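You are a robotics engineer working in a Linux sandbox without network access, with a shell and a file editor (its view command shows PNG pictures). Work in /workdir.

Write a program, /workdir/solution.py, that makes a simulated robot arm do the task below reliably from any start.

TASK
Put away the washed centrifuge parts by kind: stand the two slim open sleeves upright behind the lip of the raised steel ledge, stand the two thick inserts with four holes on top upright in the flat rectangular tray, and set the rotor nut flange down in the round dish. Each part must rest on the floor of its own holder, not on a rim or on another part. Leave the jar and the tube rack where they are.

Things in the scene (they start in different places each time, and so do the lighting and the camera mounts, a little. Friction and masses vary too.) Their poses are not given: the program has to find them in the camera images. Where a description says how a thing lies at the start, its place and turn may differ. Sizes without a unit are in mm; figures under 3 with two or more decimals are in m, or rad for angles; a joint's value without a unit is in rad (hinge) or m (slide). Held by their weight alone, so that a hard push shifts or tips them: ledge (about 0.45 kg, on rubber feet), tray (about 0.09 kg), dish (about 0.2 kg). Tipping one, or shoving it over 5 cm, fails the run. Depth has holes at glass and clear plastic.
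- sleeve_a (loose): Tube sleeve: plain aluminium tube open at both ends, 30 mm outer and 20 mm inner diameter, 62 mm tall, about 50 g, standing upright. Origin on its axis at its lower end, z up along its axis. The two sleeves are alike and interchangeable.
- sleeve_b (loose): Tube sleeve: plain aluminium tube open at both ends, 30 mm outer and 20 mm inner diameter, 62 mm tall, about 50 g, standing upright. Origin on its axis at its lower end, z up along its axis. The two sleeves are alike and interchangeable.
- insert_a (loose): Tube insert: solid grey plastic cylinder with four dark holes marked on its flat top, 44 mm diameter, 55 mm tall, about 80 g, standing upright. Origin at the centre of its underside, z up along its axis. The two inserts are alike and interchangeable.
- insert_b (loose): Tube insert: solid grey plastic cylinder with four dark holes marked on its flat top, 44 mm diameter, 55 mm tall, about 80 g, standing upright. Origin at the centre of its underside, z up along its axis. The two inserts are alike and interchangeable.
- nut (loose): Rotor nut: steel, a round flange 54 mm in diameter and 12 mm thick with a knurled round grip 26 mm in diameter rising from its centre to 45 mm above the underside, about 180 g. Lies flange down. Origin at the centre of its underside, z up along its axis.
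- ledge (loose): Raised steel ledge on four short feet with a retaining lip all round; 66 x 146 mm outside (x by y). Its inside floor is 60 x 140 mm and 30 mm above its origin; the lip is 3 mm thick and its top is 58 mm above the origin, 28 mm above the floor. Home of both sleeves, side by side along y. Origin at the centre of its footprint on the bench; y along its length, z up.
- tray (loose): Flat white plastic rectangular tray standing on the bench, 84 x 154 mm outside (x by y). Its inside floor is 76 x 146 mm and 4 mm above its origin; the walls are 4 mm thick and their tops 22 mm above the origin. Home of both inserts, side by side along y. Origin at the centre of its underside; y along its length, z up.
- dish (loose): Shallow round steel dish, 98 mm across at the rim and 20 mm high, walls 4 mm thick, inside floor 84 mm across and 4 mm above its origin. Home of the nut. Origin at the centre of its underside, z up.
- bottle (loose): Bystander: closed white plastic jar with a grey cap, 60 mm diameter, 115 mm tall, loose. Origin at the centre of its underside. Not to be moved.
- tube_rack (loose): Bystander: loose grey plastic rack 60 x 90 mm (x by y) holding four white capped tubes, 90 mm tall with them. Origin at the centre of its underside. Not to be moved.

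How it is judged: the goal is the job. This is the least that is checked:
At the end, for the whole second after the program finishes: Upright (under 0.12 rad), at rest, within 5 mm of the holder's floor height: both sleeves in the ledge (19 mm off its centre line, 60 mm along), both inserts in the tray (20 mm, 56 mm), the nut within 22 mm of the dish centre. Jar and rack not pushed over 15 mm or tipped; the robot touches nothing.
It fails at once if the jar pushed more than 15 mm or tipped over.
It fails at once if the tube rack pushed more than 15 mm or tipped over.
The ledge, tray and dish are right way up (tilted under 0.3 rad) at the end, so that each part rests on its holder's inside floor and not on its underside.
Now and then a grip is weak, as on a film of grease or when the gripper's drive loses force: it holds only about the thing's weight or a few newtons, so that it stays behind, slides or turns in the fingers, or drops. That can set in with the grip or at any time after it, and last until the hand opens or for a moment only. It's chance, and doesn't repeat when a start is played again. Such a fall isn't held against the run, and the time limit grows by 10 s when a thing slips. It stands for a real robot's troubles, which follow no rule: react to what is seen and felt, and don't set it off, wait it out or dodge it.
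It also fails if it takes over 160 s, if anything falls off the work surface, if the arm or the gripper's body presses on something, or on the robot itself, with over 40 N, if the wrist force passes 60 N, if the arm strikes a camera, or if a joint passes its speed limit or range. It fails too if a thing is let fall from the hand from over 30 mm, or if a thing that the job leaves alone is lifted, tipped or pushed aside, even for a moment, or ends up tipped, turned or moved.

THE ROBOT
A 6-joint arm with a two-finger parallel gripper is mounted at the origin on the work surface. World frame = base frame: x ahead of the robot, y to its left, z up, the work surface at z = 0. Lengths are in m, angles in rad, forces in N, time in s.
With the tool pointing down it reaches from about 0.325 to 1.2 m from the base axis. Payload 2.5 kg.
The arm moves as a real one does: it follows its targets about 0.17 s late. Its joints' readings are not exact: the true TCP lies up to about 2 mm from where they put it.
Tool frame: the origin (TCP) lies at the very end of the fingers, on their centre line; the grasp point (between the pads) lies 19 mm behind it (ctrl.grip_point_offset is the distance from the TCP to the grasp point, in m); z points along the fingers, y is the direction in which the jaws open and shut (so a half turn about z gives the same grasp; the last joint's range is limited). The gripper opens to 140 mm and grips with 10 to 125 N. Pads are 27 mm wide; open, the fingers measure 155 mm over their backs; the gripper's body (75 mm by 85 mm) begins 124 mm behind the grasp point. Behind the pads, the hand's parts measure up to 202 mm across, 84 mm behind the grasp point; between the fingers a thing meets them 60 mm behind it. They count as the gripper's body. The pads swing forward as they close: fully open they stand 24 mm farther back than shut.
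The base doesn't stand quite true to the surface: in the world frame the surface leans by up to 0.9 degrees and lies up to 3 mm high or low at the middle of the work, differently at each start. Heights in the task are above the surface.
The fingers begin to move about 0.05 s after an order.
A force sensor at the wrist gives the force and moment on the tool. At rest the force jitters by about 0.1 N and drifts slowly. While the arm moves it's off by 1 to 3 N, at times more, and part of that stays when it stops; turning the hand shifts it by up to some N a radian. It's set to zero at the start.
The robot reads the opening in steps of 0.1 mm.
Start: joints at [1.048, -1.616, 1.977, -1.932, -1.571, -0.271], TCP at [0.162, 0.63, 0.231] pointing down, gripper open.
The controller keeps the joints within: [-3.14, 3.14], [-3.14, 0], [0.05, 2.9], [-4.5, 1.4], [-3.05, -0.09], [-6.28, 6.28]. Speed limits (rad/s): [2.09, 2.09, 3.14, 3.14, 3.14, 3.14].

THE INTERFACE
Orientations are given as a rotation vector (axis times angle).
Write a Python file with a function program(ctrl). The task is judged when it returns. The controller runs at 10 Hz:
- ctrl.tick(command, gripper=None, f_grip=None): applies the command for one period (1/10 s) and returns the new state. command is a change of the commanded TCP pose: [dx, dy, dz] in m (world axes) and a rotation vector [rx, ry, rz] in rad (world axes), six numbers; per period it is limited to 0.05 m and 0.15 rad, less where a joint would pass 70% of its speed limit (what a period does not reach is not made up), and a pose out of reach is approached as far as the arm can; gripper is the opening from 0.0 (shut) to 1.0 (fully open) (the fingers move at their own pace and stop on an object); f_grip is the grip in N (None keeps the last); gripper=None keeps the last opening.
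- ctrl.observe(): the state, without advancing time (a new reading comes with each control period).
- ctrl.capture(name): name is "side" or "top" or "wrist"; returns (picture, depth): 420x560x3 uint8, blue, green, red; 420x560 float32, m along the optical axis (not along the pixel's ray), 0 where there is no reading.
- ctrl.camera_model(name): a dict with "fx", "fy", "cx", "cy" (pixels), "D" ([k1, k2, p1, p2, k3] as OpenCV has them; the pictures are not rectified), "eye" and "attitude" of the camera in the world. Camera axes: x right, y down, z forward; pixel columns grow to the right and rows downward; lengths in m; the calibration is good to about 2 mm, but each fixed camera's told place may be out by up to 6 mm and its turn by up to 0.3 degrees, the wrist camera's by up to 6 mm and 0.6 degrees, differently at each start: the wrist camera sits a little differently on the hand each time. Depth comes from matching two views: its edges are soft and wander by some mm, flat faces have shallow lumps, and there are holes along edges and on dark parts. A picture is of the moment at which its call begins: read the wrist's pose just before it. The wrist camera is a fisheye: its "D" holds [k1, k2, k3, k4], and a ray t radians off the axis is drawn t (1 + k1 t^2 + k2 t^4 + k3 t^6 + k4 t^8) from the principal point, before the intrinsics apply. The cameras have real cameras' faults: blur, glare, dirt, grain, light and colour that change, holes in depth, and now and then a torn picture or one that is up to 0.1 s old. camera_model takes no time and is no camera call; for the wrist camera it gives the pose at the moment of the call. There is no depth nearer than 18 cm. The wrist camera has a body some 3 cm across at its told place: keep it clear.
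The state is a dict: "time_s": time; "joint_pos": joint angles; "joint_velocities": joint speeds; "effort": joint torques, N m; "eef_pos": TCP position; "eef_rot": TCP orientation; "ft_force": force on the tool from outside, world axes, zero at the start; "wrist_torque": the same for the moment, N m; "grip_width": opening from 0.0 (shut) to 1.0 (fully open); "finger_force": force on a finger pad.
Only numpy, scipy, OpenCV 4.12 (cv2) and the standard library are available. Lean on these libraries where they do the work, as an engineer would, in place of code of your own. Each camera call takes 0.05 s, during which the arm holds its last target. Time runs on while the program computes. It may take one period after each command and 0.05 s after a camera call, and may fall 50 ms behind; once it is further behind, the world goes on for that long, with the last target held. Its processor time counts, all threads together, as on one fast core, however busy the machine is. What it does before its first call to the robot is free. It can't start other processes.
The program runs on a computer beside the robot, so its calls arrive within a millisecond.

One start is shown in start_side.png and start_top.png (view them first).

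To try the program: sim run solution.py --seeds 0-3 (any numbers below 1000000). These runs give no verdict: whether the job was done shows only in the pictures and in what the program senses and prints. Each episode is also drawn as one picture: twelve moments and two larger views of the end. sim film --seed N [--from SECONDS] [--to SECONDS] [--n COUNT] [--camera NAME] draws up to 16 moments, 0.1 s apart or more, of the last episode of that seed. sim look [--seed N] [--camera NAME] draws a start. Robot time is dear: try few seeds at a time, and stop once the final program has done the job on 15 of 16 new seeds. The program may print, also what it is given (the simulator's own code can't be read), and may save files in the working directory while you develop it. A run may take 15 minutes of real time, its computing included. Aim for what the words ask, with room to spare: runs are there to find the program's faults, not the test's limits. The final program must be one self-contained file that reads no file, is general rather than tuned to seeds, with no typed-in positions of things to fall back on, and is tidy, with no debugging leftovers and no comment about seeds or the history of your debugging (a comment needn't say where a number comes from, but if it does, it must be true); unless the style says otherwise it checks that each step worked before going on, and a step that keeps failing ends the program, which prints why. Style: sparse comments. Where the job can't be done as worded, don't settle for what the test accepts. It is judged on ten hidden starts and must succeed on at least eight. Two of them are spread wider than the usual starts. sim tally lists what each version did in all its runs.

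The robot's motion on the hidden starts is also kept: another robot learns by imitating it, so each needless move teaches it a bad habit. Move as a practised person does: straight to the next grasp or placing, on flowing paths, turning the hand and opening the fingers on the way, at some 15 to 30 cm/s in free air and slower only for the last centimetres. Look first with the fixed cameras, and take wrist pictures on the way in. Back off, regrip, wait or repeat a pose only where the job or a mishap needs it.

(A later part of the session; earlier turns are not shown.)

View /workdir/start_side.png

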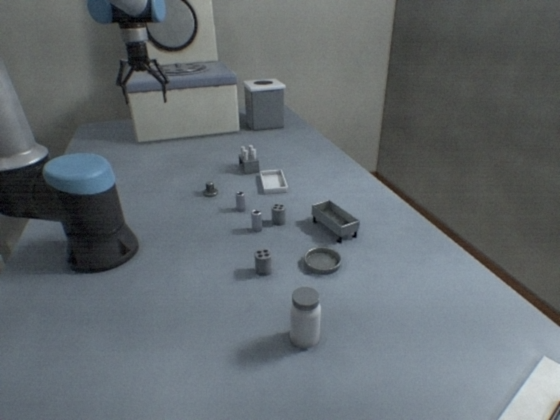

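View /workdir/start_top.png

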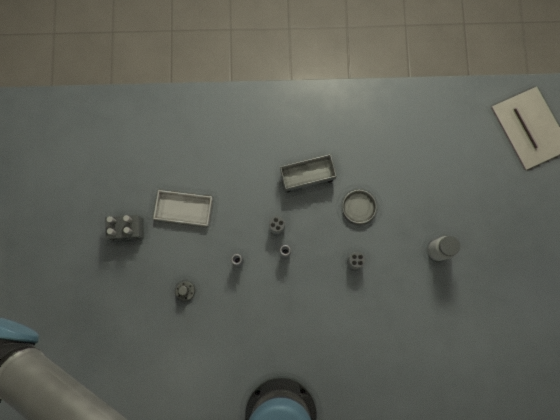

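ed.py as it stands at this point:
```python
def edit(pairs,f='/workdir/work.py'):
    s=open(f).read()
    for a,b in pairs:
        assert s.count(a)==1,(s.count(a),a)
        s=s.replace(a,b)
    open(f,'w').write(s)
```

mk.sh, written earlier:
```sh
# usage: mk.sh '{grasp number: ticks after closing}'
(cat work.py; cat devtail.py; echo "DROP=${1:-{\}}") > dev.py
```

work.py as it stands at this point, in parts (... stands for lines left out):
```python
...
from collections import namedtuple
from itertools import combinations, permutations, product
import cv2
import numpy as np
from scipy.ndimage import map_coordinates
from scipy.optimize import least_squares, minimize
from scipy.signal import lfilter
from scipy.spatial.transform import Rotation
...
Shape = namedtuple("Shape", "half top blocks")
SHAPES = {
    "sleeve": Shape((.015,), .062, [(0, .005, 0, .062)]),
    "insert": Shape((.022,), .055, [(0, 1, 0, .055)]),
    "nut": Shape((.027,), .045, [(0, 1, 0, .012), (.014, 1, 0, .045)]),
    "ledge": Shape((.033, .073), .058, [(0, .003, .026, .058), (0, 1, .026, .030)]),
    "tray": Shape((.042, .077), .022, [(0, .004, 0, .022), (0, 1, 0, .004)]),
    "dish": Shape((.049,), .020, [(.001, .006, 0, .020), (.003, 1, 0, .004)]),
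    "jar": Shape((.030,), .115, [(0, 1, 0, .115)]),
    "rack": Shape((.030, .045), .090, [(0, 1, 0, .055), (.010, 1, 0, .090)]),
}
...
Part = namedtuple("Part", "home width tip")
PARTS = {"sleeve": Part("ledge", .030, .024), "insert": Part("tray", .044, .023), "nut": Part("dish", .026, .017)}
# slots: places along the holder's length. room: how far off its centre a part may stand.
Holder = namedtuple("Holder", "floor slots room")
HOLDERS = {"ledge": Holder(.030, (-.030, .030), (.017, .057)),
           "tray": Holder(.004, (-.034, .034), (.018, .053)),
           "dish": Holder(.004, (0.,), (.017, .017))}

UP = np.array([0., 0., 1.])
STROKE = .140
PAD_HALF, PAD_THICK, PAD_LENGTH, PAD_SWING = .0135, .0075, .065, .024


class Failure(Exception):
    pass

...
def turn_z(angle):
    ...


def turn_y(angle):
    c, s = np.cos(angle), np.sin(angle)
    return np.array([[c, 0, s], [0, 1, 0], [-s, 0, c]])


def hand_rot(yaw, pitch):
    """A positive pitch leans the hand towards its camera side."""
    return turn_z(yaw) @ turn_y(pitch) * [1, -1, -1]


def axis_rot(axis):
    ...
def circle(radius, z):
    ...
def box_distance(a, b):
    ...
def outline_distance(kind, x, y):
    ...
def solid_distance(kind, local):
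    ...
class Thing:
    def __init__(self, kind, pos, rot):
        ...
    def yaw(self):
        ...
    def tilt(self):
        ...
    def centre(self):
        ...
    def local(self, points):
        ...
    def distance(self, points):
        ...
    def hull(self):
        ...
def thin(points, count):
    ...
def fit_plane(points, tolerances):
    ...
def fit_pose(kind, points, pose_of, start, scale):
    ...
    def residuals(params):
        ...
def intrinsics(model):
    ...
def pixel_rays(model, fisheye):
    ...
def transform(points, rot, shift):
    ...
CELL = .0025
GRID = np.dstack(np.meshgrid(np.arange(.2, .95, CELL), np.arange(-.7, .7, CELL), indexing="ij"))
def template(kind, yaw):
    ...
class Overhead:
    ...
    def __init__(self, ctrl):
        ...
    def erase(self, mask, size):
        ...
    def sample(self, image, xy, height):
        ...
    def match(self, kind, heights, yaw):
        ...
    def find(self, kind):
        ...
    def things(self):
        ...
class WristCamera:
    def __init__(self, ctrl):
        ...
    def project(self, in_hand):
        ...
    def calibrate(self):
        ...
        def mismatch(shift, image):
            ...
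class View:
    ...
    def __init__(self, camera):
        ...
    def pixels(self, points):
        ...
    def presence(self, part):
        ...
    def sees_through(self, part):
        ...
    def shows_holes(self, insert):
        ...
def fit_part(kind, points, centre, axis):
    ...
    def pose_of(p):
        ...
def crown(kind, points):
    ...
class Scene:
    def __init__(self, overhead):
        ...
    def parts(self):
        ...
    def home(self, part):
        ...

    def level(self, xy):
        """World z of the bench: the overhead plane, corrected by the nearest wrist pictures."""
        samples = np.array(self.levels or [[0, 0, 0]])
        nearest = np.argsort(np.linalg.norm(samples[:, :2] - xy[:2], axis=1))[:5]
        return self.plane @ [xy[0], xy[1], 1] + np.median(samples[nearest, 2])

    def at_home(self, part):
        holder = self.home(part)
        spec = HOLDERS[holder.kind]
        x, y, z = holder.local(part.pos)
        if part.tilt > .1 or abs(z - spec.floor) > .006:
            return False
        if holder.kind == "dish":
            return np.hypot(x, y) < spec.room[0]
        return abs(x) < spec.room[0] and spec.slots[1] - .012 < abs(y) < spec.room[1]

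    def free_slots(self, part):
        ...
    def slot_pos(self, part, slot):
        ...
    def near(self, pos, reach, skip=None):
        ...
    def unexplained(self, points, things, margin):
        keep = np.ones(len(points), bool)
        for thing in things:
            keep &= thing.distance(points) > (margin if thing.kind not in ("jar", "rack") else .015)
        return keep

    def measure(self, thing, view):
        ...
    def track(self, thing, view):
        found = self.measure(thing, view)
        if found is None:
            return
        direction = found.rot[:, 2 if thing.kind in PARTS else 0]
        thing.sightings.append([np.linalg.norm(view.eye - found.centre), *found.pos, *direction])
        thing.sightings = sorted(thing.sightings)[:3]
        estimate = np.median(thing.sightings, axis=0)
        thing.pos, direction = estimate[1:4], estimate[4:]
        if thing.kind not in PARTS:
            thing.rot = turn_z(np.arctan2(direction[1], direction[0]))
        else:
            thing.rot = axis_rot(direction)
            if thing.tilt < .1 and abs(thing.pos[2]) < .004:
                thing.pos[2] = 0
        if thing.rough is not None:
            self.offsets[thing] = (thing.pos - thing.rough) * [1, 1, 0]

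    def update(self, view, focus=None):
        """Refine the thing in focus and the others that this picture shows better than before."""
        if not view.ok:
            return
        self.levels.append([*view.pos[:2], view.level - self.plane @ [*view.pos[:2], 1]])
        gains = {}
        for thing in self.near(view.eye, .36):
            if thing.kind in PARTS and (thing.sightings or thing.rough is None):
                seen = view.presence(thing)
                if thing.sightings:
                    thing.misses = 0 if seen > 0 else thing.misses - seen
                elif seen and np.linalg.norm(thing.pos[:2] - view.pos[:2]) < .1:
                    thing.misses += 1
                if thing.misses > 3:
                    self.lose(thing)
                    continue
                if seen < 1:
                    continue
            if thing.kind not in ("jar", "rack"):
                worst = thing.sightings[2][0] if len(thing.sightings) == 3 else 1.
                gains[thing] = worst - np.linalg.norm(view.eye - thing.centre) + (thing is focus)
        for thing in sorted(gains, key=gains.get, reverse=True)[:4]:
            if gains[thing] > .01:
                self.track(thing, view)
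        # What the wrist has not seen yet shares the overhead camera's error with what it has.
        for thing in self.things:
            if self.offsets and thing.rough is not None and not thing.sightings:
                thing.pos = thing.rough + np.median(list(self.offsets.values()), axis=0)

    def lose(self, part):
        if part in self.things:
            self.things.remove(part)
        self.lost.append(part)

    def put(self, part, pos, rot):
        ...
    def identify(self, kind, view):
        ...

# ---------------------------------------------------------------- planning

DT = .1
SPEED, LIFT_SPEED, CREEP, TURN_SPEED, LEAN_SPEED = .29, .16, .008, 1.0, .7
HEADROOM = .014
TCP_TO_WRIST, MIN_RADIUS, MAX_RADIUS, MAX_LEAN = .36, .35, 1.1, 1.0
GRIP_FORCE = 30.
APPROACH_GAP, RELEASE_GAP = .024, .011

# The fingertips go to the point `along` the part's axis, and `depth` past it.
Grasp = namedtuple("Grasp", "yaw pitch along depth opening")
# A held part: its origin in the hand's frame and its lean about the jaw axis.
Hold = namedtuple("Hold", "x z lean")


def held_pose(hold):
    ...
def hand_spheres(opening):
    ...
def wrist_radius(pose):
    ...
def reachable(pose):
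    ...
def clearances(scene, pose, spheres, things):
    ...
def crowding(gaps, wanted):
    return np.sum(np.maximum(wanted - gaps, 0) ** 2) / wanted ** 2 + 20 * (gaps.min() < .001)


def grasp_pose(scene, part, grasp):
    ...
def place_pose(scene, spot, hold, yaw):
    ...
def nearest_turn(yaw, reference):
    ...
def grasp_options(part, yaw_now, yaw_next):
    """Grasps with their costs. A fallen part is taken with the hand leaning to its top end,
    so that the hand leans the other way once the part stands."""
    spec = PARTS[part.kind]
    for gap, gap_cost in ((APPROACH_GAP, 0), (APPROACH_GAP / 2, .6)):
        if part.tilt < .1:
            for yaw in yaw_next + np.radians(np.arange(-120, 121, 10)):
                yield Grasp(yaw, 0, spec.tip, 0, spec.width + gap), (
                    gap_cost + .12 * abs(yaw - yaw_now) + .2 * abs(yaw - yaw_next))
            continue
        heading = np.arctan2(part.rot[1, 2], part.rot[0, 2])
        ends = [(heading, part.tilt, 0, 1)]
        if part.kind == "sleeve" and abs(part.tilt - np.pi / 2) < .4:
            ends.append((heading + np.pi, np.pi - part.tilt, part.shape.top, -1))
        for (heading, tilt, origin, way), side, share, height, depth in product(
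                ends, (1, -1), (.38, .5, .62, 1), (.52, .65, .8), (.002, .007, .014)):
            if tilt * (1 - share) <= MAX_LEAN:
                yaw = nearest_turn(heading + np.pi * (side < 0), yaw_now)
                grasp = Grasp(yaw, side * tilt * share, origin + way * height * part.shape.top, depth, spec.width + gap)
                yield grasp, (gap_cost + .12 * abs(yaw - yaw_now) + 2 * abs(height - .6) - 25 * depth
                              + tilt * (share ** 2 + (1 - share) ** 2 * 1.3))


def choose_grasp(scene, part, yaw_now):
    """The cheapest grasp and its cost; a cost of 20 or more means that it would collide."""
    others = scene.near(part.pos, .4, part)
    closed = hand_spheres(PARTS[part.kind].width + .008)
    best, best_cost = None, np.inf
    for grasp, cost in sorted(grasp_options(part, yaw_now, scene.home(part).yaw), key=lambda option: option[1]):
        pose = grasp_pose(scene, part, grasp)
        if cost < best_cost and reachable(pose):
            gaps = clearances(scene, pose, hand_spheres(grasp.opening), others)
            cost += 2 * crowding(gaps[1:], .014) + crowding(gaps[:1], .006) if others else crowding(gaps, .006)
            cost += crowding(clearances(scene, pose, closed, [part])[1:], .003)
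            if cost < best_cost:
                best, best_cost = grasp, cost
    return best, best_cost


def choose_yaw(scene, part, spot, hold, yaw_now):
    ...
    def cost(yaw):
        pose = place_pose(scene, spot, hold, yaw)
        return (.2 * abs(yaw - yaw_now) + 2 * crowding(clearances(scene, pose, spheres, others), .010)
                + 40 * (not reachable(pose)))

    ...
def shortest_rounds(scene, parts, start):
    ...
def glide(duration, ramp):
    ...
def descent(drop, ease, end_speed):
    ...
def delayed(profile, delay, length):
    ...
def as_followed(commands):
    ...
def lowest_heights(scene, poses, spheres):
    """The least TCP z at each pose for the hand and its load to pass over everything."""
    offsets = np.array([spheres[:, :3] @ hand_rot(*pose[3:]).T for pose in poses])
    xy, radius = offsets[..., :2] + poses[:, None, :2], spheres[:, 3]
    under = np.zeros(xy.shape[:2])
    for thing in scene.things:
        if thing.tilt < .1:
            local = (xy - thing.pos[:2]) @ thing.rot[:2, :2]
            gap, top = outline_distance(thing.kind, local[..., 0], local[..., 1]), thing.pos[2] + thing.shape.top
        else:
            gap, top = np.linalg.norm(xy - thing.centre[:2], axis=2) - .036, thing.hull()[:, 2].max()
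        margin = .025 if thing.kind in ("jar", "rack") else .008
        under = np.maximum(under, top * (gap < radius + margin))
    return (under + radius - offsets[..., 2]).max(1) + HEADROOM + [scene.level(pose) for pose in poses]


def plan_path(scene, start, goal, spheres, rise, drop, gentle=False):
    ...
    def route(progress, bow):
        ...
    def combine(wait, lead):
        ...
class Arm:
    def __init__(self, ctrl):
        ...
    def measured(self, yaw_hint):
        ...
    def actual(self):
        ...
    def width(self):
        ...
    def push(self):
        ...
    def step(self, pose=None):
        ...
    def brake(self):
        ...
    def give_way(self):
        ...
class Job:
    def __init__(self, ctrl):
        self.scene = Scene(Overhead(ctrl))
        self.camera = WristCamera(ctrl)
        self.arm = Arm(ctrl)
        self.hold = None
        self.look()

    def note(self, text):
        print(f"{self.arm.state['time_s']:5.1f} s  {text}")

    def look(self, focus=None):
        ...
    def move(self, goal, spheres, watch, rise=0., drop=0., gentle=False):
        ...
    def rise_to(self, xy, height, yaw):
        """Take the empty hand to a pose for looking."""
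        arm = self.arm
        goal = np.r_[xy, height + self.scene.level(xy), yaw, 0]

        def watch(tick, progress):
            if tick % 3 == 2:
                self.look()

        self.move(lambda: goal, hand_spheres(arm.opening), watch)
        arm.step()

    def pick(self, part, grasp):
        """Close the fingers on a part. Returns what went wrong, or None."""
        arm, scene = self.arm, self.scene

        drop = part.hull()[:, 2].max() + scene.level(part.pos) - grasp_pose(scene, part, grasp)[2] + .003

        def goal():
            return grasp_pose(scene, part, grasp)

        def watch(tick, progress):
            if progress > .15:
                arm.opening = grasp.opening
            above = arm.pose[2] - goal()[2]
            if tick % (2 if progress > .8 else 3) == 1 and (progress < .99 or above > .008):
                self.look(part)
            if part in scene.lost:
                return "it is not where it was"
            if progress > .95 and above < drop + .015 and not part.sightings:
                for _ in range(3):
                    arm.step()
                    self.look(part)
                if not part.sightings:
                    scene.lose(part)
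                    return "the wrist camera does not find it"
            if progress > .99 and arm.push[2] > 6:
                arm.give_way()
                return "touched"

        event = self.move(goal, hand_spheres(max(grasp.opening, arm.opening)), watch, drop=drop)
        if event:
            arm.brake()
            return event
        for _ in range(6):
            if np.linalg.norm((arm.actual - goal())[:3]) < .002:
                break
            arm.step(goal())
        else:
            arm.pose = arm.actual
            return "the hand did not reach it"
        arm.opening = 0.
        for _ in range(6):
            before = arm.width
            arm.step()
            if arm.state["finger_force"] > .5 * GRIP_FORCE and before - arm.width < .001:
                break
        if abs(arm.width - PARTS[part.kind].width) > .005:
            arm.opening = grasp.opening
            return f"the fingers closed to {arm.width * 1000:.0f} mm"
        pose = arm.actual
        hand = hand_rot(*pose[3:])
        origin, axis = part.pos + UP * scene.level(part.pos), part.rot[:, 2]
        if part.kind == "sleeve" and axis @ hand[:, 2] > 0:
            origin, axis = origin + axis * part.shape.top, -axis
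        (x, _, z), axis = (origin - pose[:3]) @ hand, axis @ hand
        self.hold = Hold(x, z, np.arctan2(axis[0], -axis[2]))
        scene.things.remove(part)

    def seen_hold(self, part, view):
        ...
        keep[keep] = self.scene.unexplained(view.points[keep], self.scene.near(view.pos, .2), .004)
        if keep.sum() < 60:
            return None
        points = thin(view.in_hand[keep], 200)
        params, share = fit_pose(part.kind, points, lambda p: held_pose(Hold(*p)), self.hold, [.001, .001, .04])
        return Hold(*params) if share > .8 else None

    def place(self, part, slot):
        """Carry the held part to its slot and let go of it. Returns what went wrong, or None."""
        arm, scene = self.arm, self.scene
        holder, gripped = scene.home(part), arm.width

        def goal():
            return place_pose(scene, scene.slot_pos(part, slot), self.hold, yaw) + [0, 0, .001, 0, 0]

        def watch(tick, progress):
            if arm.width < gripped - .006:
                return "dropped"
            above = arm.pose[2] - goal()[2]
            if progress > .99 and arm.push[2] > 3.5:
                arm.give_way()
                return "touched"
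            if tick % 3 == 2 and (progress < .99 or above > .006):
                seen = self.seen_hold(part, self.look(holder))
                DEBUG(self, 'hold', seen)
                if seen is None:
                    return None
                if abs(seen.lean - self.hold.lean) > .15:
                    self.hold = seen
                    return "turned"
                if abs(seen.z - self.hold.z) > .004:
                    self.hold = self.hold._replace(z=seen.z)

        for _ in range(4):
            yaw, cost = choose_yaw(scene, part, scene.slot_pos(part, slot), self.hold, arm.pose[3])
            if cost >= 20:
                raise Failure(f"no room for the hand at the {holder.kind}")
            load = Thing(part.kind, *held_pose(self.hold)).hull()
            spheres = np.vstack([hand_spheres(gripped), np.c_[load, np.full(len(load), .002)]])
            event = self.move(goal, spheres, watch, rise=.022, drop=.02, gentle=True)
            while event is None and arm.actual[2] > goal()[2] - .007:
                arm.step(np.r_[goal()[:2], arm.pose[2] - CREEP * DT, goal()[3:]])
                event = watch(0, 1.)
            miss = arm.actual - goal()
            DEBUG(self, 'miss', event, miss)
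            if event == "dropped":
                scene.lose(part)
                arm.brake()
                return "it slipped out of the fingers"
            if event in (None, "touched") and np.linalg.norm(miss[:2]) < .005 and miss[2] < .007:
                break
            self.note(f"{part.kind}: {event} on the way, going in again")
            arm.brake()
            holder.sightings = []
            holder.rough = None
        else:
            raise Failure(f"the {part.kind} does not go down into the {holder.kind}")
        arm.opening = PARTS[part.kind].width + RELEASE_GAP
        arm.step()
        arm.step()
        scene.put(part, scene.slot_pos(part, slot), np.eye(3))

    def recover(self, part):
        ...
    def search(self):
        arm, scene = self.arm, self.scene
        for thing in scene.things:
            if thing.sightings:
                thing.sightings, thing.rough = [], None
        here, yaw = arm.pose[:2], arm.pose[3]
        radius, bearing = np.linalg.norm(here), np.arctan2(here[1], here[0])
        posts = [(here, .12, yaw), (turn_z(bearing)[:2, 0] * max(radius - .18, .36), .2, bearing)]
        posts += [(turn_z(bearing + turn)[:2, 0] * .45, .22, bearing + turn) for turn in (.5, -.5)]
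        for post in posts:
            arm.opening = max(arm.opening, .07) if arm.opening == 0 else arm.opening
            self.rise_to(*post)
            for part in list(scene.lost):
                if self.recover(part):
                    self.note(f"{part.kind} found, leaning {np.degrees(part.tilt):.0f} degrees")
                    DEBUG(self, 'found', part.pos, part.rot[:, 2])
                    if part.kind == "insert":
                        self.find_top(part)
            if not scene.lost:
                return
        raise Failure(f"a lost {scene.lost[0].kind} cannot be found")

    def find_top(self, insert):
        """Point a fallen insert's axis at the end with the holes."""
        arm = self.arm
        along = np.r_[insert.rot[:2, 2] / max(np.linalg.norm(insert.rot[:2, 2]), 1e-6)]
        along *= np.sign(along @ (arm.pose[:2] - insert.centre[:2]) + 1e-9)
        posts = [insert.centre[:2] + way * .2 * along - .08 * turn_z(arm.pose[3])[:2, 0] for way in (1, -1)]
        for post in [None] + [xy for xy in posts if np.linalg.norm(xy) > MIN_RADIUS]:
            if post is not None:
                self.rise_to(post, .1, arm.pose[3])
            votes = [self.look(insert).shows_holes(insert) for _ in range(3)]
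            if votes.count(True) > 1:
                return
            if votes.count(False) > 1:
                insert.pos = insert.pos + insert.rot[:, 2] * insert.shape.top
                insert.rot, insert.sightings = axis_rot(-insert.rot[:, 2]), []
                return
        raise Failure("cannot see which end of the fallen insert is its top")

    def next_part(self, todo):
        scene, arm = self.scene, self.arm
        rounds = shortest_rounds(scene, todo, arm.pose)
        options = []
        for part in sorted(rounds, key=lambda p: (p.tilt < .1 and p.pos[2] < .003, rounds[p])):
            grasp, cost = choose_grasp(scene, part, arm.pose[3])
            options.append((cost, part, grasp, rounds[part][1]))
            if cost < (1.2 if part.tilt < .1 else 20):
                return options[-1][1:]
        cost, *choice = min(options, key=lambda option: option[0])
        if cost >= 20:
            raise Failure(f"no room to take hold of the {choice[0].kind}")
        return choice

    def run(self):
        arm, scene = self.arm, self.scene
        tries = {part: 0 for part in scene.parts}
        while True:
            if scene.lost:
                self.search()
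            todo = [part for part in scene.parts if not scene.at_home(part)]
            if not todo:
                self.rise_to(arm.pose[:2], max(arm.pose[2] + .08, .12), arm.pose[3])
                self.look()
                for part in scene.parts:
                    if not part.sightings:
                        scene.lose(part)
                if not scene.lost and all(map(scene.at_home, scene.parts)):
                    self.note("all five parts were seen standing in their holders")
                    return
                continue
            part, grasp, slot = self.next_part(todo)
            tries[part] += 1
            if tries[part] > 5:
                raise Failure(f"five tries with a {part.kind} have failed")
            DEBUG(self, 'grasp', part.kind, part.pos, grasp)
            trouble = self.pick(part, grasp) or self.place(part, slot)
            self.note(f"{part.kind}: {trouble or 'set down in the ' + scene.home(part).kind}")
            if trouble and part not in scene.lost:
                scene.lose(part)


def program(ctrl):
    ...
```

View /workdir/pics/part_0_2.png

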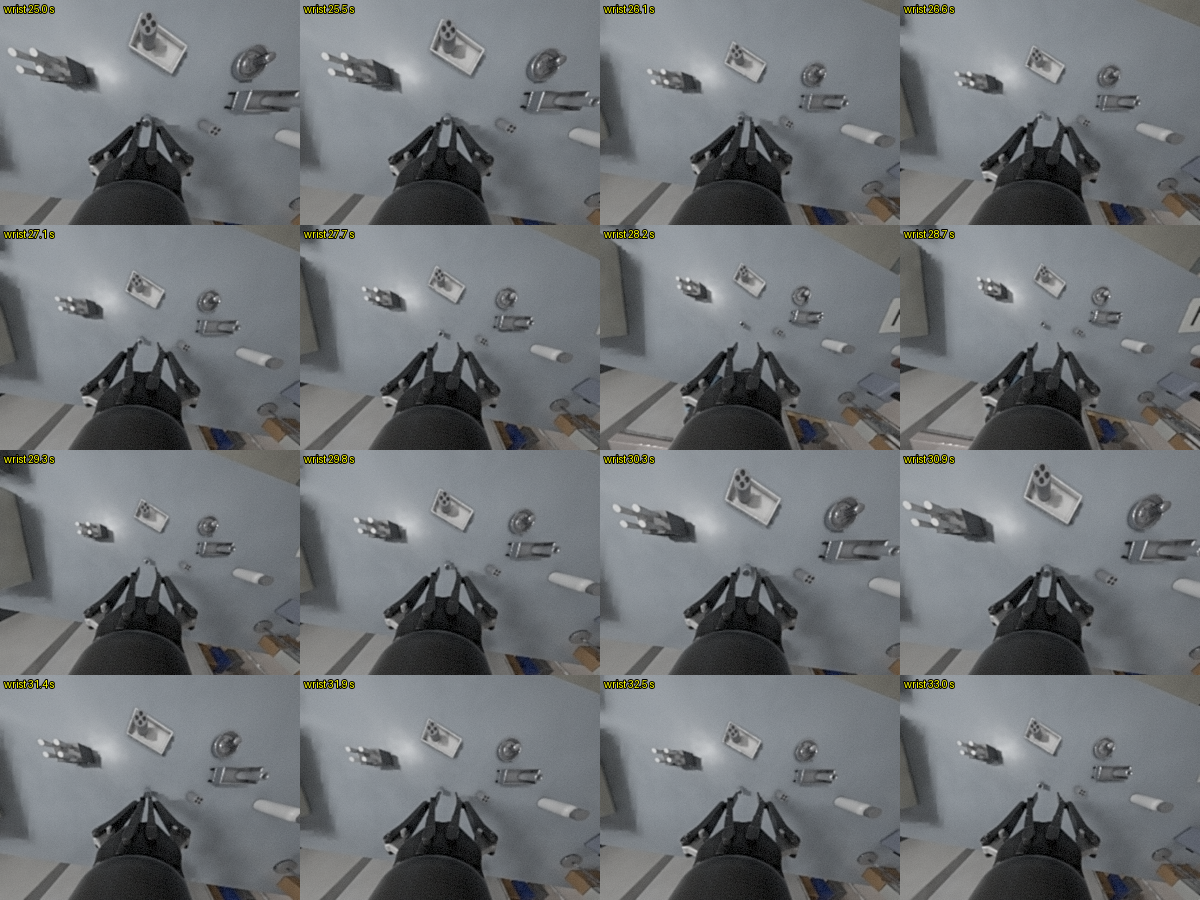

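```bash
cd /workdir; python3 - <<'E'
from ed import edit
s=open('work.py').read()
a=s.index("    def place(self, part, slot):"); b=s.index("    def find_top(")
s=s[:a]+'''    def carry(self, part, spot, focus, may_stop):
        """Take the held part to `spot()` and lower it until it touches. Returns what interrupted that, or None."""
        arm, scene = self.arm, self.scene
        start, slides = arm.pose, [0.]
        yaw, cost = choose_yaw(scene, part, spot(), self.hold, arm.pose[3])
        if cost >= COLLIDES:
            raise Failure(f"no room for the hand to set the {part.kind} down")

        def goal():
            return place_pose(scene, spot(), self.hold, yaw) + [0, 0, .001, 0, 0]

        def watch(tick, progress):
            if arm.width < self.gripped - .006:
                return "dropped"
            if progress > .99 and arm.push[2] > 3.5:
                arm.give_way()
                return "touched"
            weak = arm.state["finger_force"] < .6 * GRIP_FORCE
            lifting = may_stop and np.linalg.norm((arm.actual - start)[:3] * [5, 5, 1]) < .02
            if weak and lifting:
                return "sliding"
            if (tick % 3 == 2 or weak or slides[-1]) and (progress < .99 or arm.pose[2] > goal()[2] + .006):
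                seen = self.seen_hold(part, self.look(focus))
                DEBUG(self, 'hold', seen)
                if seen is None:
                    return None
                slides.append((seen.z - self.hold.z) * (abs(seen.z - self.hold.z) > .0035))
                if abs(seen.lean - self.hold.lean) > .15:
                    self.hold = seen
                    return "turned"
                self.hold = self.hold._replace(z=self.hold.z + slides[-1])
                far = may_stop and np.linalg.norm((arm.pose - goal())[:2]) > .06
                if slides[-1] > 0 and (lifting or far and (weak or slides[-2] > 0)):
                    return "sliding"

        load = Thing(part.kind, *held_pose(self.hold)).hull()
        spheres = np.vstack([hand_spheres(self.gripped), np.c_[load, np.full(len(load), .002)]])
        event = self.move(goal, spheres, watch, rise=.022 * may_stop, drop=.02, gentle=True)
        while event is None and arm.actual[2] > goal()[2] - .006:
            arm.step(np.r_[goal()[:2], arm.pose[2] - CREEP * DT, goal()[3:]])
            event = watch(0, 1.)
        miss = arm.actual - goal()
        DEBUG(self, 'miss', event, miss)
        if event == "touched" and np.linalg.norm(miss[:2]) < .005 and miss[2] < .007:
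            return None
        return event

    def release(self, part, pos, rot, gap):
        self.arm.opening = self.gripped + gap
        self.arm.step()
        self.arm.step()
        self.scene.put(part, pos, rot)

    def put_back(self, part):
        """Undo a lift that has only just begun."""
        arm = self.arm
        arm.step(arm.actual)
        arm.step()
        view = self.look()
        held = Thing(part.kind, *held_pose(self.seen_hold(part, view) or self.hold))
        lifted = (view.pos + view.rot @ held.centre)[2] - self.scene.level(part.pos) - part.centre[2]
        goal = arm.pose - [0, 0, np.clip(lifted - .001, 0, .03), 0, 0]
        if lifted > .003:
            self.move(lambda: goal, hand_spheres(self.gripped), lambda *_: arm.push[2] > 3.5, gentle=True)
            arm.give_way()
        self.release(part, part.pos, part.rot, APPROACH_GAP / 2)

    def place(self, part, slot):
        """Take the held part home. Returns what went wrong, or None."""
        arm, scene = self.arm, self.scene
        holder, start, refuge = scene.home(part), arm.pose, None

        def spot():
            return scene.slot_pos(part, slot) if refuge is None else refuge

        for attempt in range(5):
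            event = self.carry(part, spot, holder, may_stop=refuge is None)
            if event is None:
                self.release(part, spot(), np.eye(3), RELEASE_GAP)
                return None if refuge is None else "it was sliding, so it was stood on the bench"
            if event == "dropped":
                part.pos = arm.actual[:3]
                scene.lose(part)
                arm.brake()
                return "it slipped out of the fingers"
            if event == "sliding" and np.linalg.norm((arm.actual - start)[:3] * [5, 5, 1]) < .03:
                self.put_back(part)
                return "the grip was weak, so it was put back"
            if event == "sliding":
                refuge = scene.free_spot(arm.pose[:2] + arm.velocity[:2])
            elif event != "turned":
                holder.sightings, holder.rough = [], None
            self.note(f"{part.kind}: {event} on the way")
            arm.brake()
        raise Failure(f"the {part.kind} does not go down into the {holder.kind}")

    def recover(self, part):
        """Look until the lost part is seen at rest, and map it. Returns whether it was found."""
        last, blanks = None, 0
        for _ in range(30):
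            self.arm.step()
            view = self.look()
            found = self.scene.identify(part.kind, view) if view.ok else None
            DEBUG(self, 'ident', found and found.pos, found and found.rot[:, 2])
            if found is None:
                blanks += 1
                if blanks == 3:
                    break
            elif last and np.linalg.norm(found.centre - last.centre) < .002:
                self.scene.lost.remove(part)
                self.scene.put(part, found.pos, found.rot)
                self.scene.track(part, view)
                return True
            else:
                last = found
        return False

    def search(self):
        arm, scene = self.arm, self.scene
        for thing in scene.things:
            if thing.sightings:  # a falling part may have shifted anything
                thing.sightings, thing.rough = [], None
        where, yaw = scene.lost[0].pos[:2], arm.pose[3]
        radius, bearing = np.linalg.norm(where), np.arctan2(where[1], where[0])
        posts = [(where - .05 * heading(yaw), .12, yaw), (heading(bearing) * (radius - .2), .2, bearing)]
        posts += [(heading(bearing + turn) * .45, .22, bearing + turn) for turn in (.5, -.5)]
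        arm.opening = arm.opening or .06
        for post in posts:
            self.go_look(*post)
            for part in list(scene.lost):
                if self.recover(part):
                    self.note(f"{part.kind} found, leaning {np.degrees(part.tilt):.0f} degrees")
                    if part.kind == "insert":
                        self.find_top(part)
            if not scene.lost:
                return
        raise Failure(f"a lost {scene.lost[0].kind} cannot be found")

'''+s[b:]
s=s.replace('rise_to','go_look').replace('cost >= 20','cost >= COLLIDES').replace("else 20)","else COLLIDES)").replace("+ 20 * (gaps","+ COLLIDES * (gaps").replace("+ 40 * (not","+ COLLIDES * (not").replace("a cost of 20 or more means that it would collide","if that is COLLIDES or more, there is none")
open('work.py','w').write(s)
edit([("GRIP_FORCE = 30.\n","GRIP_FORCE = 30.\nCOLLIDES = 20.\n"),
("def hand_rot(","def heading(angle):\n    return np.array([np.cos(angle), np.sin(angle)])\n\n\ndef hand_rot("),
("""        heading = np.arctan2(part.rot[1, 2], part.rot[0, 2])
        ends = [(heading, part""","""        bearing = np.arctan2(part.rot[1, 2], part.rot[0, 2])
        ends = [(bearing, part"""),("((heading + np.pi,","((bearing + np.pi,"),("for (heading, tilt","for (bearing, tilt"),("nearest_turn(heading +","nearest_turn(bearing +"),
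("turn_z(arm.pose[3])[:2, 0]","heading(arm.pose[3])"),
("""        goal = np.r_[xy, height""","""        xy = xy * max(1, MIN_RADIUS / np.linalg.norm(xy))
        goal = np.r_[xy, height"""),
("""            if thing.tilt < .1 and abs(thing.pos[2]) < .004:
                thing.pos[2] = 0
""","""            if thing.tilt < .1 and abs(thing.pos[2] - self.support(thing.pos)) < .004:
                thing.pos[2] = self.support(thing.pos)
"""),
("abs(z - spec.floor) > .006","abs(z - spec.floor) > .004"),
("    def at_home(","""    def support(self, pos):
        \"\"\"Height of the bench or the holder's floor at a place.\"\"\"
        return max(HOLDERS[kind].floor * (outline_distance(kind, *holder.local(pos)[:2]) < 0)
                   for kind, holder in self.holders.items())

    def free_spot(self, xy):
        \"\"\"The nearest place on the bench with room for a part and the fingers.\"\"\"
        spots = GRID[::4, ::4].reshape(-1, 2)
        spots = np.c_[spots, np.zeros(len(spots))][np.linalg.norm(spots, axis=1) > MIN_RADIUS + .02]
        for thing in self.things:
            room = .05 + .04 * (thing.kind in BYSTANDERS or thing.tilt > .1)
            spots = spots[outline_distance(thing.kind, *((spots - thing.pos) @ turn_z(thing.yaw)).T[:2]) > room]
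        return spots[np.linalg.norm(spots[:, :2] - xy, axis=1).argmin()]

    def at_home("""),
("\nUP = np.array",'BYSTANDERS = ("jar", "rack")\n\nUP = np.array'),
("""            for yaw in yaw_next + np.radians(np.arange(-120, 121, 10)):
                yield Grasp(yaw, 0, spec.tip, 0, spec.width + gap), (
                    gap_cost + .12 * abs(yaw - yaw_now) + .2 * abs(yaw - yaw_next))
""","""            for yaw in [yaw_now, *yaw_next + np.radians(np.arange(-120, 121, 10))]:
                yield Grasp(yaw, 0, spec.tip, 0, spec.width + gap), (
                    gap_cost + .12 * abs(yaw - yaw_now) + .2 * abs(yaw - yaw_next) + .02 * (yaw != yaw_now))
"""),
("""            if progress > .95 and above < drop + .015 and not part.sightings:
                for _ in range(3):
                    arm.step()
                    self.look(part)
                if not part.sightings:
                    scene.lose(part)
                    return "the wrist camera does not find it"
""","""            if progress > .95 and above < drop + .015 and not self.confirm(part):
                return "the wrist camera does not find it"
"""),
("    def pick(self","""    def confirm(self, part):
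        \"\"\"Whether the wrist camera has seen the part where the map has it; if not yet, look.\"\"\"
        for _ in range(3):
            if not part.sightings:
                self.look(part)
        return bool(part.sightings)

    def pick(self"""),
("""            arm.brake()
            return event
        for _""","""            arm.brake()
            scene.lose(part)
            return event
        for _"""),
("""            arm.opening = grasp.opening
            return f"the""","""            arm.opening = grasp.opening
            arm.step()
            arm.step()
            scene.lose(part)
            return f"the"""),
("""            if trouble and part not in scene.lost:
                scene.lose(part)
""",""),
("""            self.things.remove(part)
        self.lost.append(part)""","""            self.things.remove(part)
        if part not in self.lost:
            self.lost.append(part)"""),
("        scene.things.remove(part)\n","        self.gripped = arm.width\n        scene.things.remove(part)\n"),
("        self.hold = None\n","        self.hold, self.gripped = None, None\n"),
("""                self.look()
                for part in scene.parts:
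                    if not part.sightings:
                        scene.lose(part)
""","""                for part in scene.parts:
                    if not self.confirm(part):
                        scene.lose(part)
"""),
("""        for thing in scene.things:
            if thing.sightings:  # a falling part may have shifted anything
""","""        for thing in scene.near(scene.lost[0].pos, .2):
            if thing.sightings:  # a falling part may have shifted it
"""),
])
s=open('work.py').read().replace('in ("jar", "rack")','in BYSTANDERS'); open('work.py','w').write(s)
E
sh mk.sh '{1:14,3:13,5:14,7:13}'; sim run dev.py --seeds 3-4
```

```text
seed 3: ran (18.77 s, 0.42 s of it while the program computed)
  peaks (forces smoothed over 0.04 s; joint_speed as a share of its limit): {'wrist_N': 39.44, 'joint_speed': 0.43}
  printed:
      5.6 s  insert: it slipped out of the fingers
      6.9 s  insert found, leaning 89 degrees
     15.5 s  insert: touched on the way
     16.0 s  insert: touched on the way
     16.5 s  insert: touched on the way
     17.0 s  insert: touched on the way
     17.5 s  insert: touched on the way
    Stopped: the insert does not go down into the tray
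    i[-99 -66   0] s[-245   98    0] s[-413 -334    0] n[-151  152    0]
    /workdir/logs/70825.pkl
seed 4: stopped at 54.90 s: the program stopped with an error, or used up its computing time (54.9 s, 0.45 s of it while the program computed)
  peaks (forces smoothed over 0.04 s; joint_speed as a share of its limit): {'wrist_N': 17.5, 'joint_speed': 0.48}
  printed:
    Traceback (most recent call last):
      File "/workdir/dev.py", line 1196, in program
        pickle.dump(LOG,open(f,'wb'))
        ~~~~~~~~~~~^^^^^^^^^^^^^^^^^^
    OSError: [Errno 27] File too large
      5.2 s  sleeve: sliding on the way
      5.5 s  sleeve: it slipped out of the fingers
      6.4 s  sleeve found, leaning 90 degrees
     14.3 s  sleeve: set down in the ledge
     18.6 s  insert: sliding on the way
     18.9 s  insert: it slipped out of the fingers
     20.1 s  insert found, leaning 0 degrees
     25.4 s  insert: set down in the tray
     29.6 s  sleeve: sliding on the way
     29.9 s  sleeve: it slipped out of the fingers
     30.8 s  sleeve found, leaning 90 degrees
     38.2 s  sleeve: set down in the ledge
     40.8 s  sleeve found, leaning 0 degrees
     43.9 s  insert: the grip was weak, so it was put back
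     48.0 s  insert: set down in the tray
     53.6 s  nut: set down in the dish
     54.9 s  all five parts were seen standing in their holders
    i[ 1 35  4] s[-1 31 30] s[ -4 -30  30] i[  0 -34   4] n[1 0 4]
    /workdir/logs/91190.pkl
seed 3 drawn, picture: /workdir/pics/film_25_3.png
seed 4 drawn, picture: /workdir/pics/film_25_4.png
2 run
```

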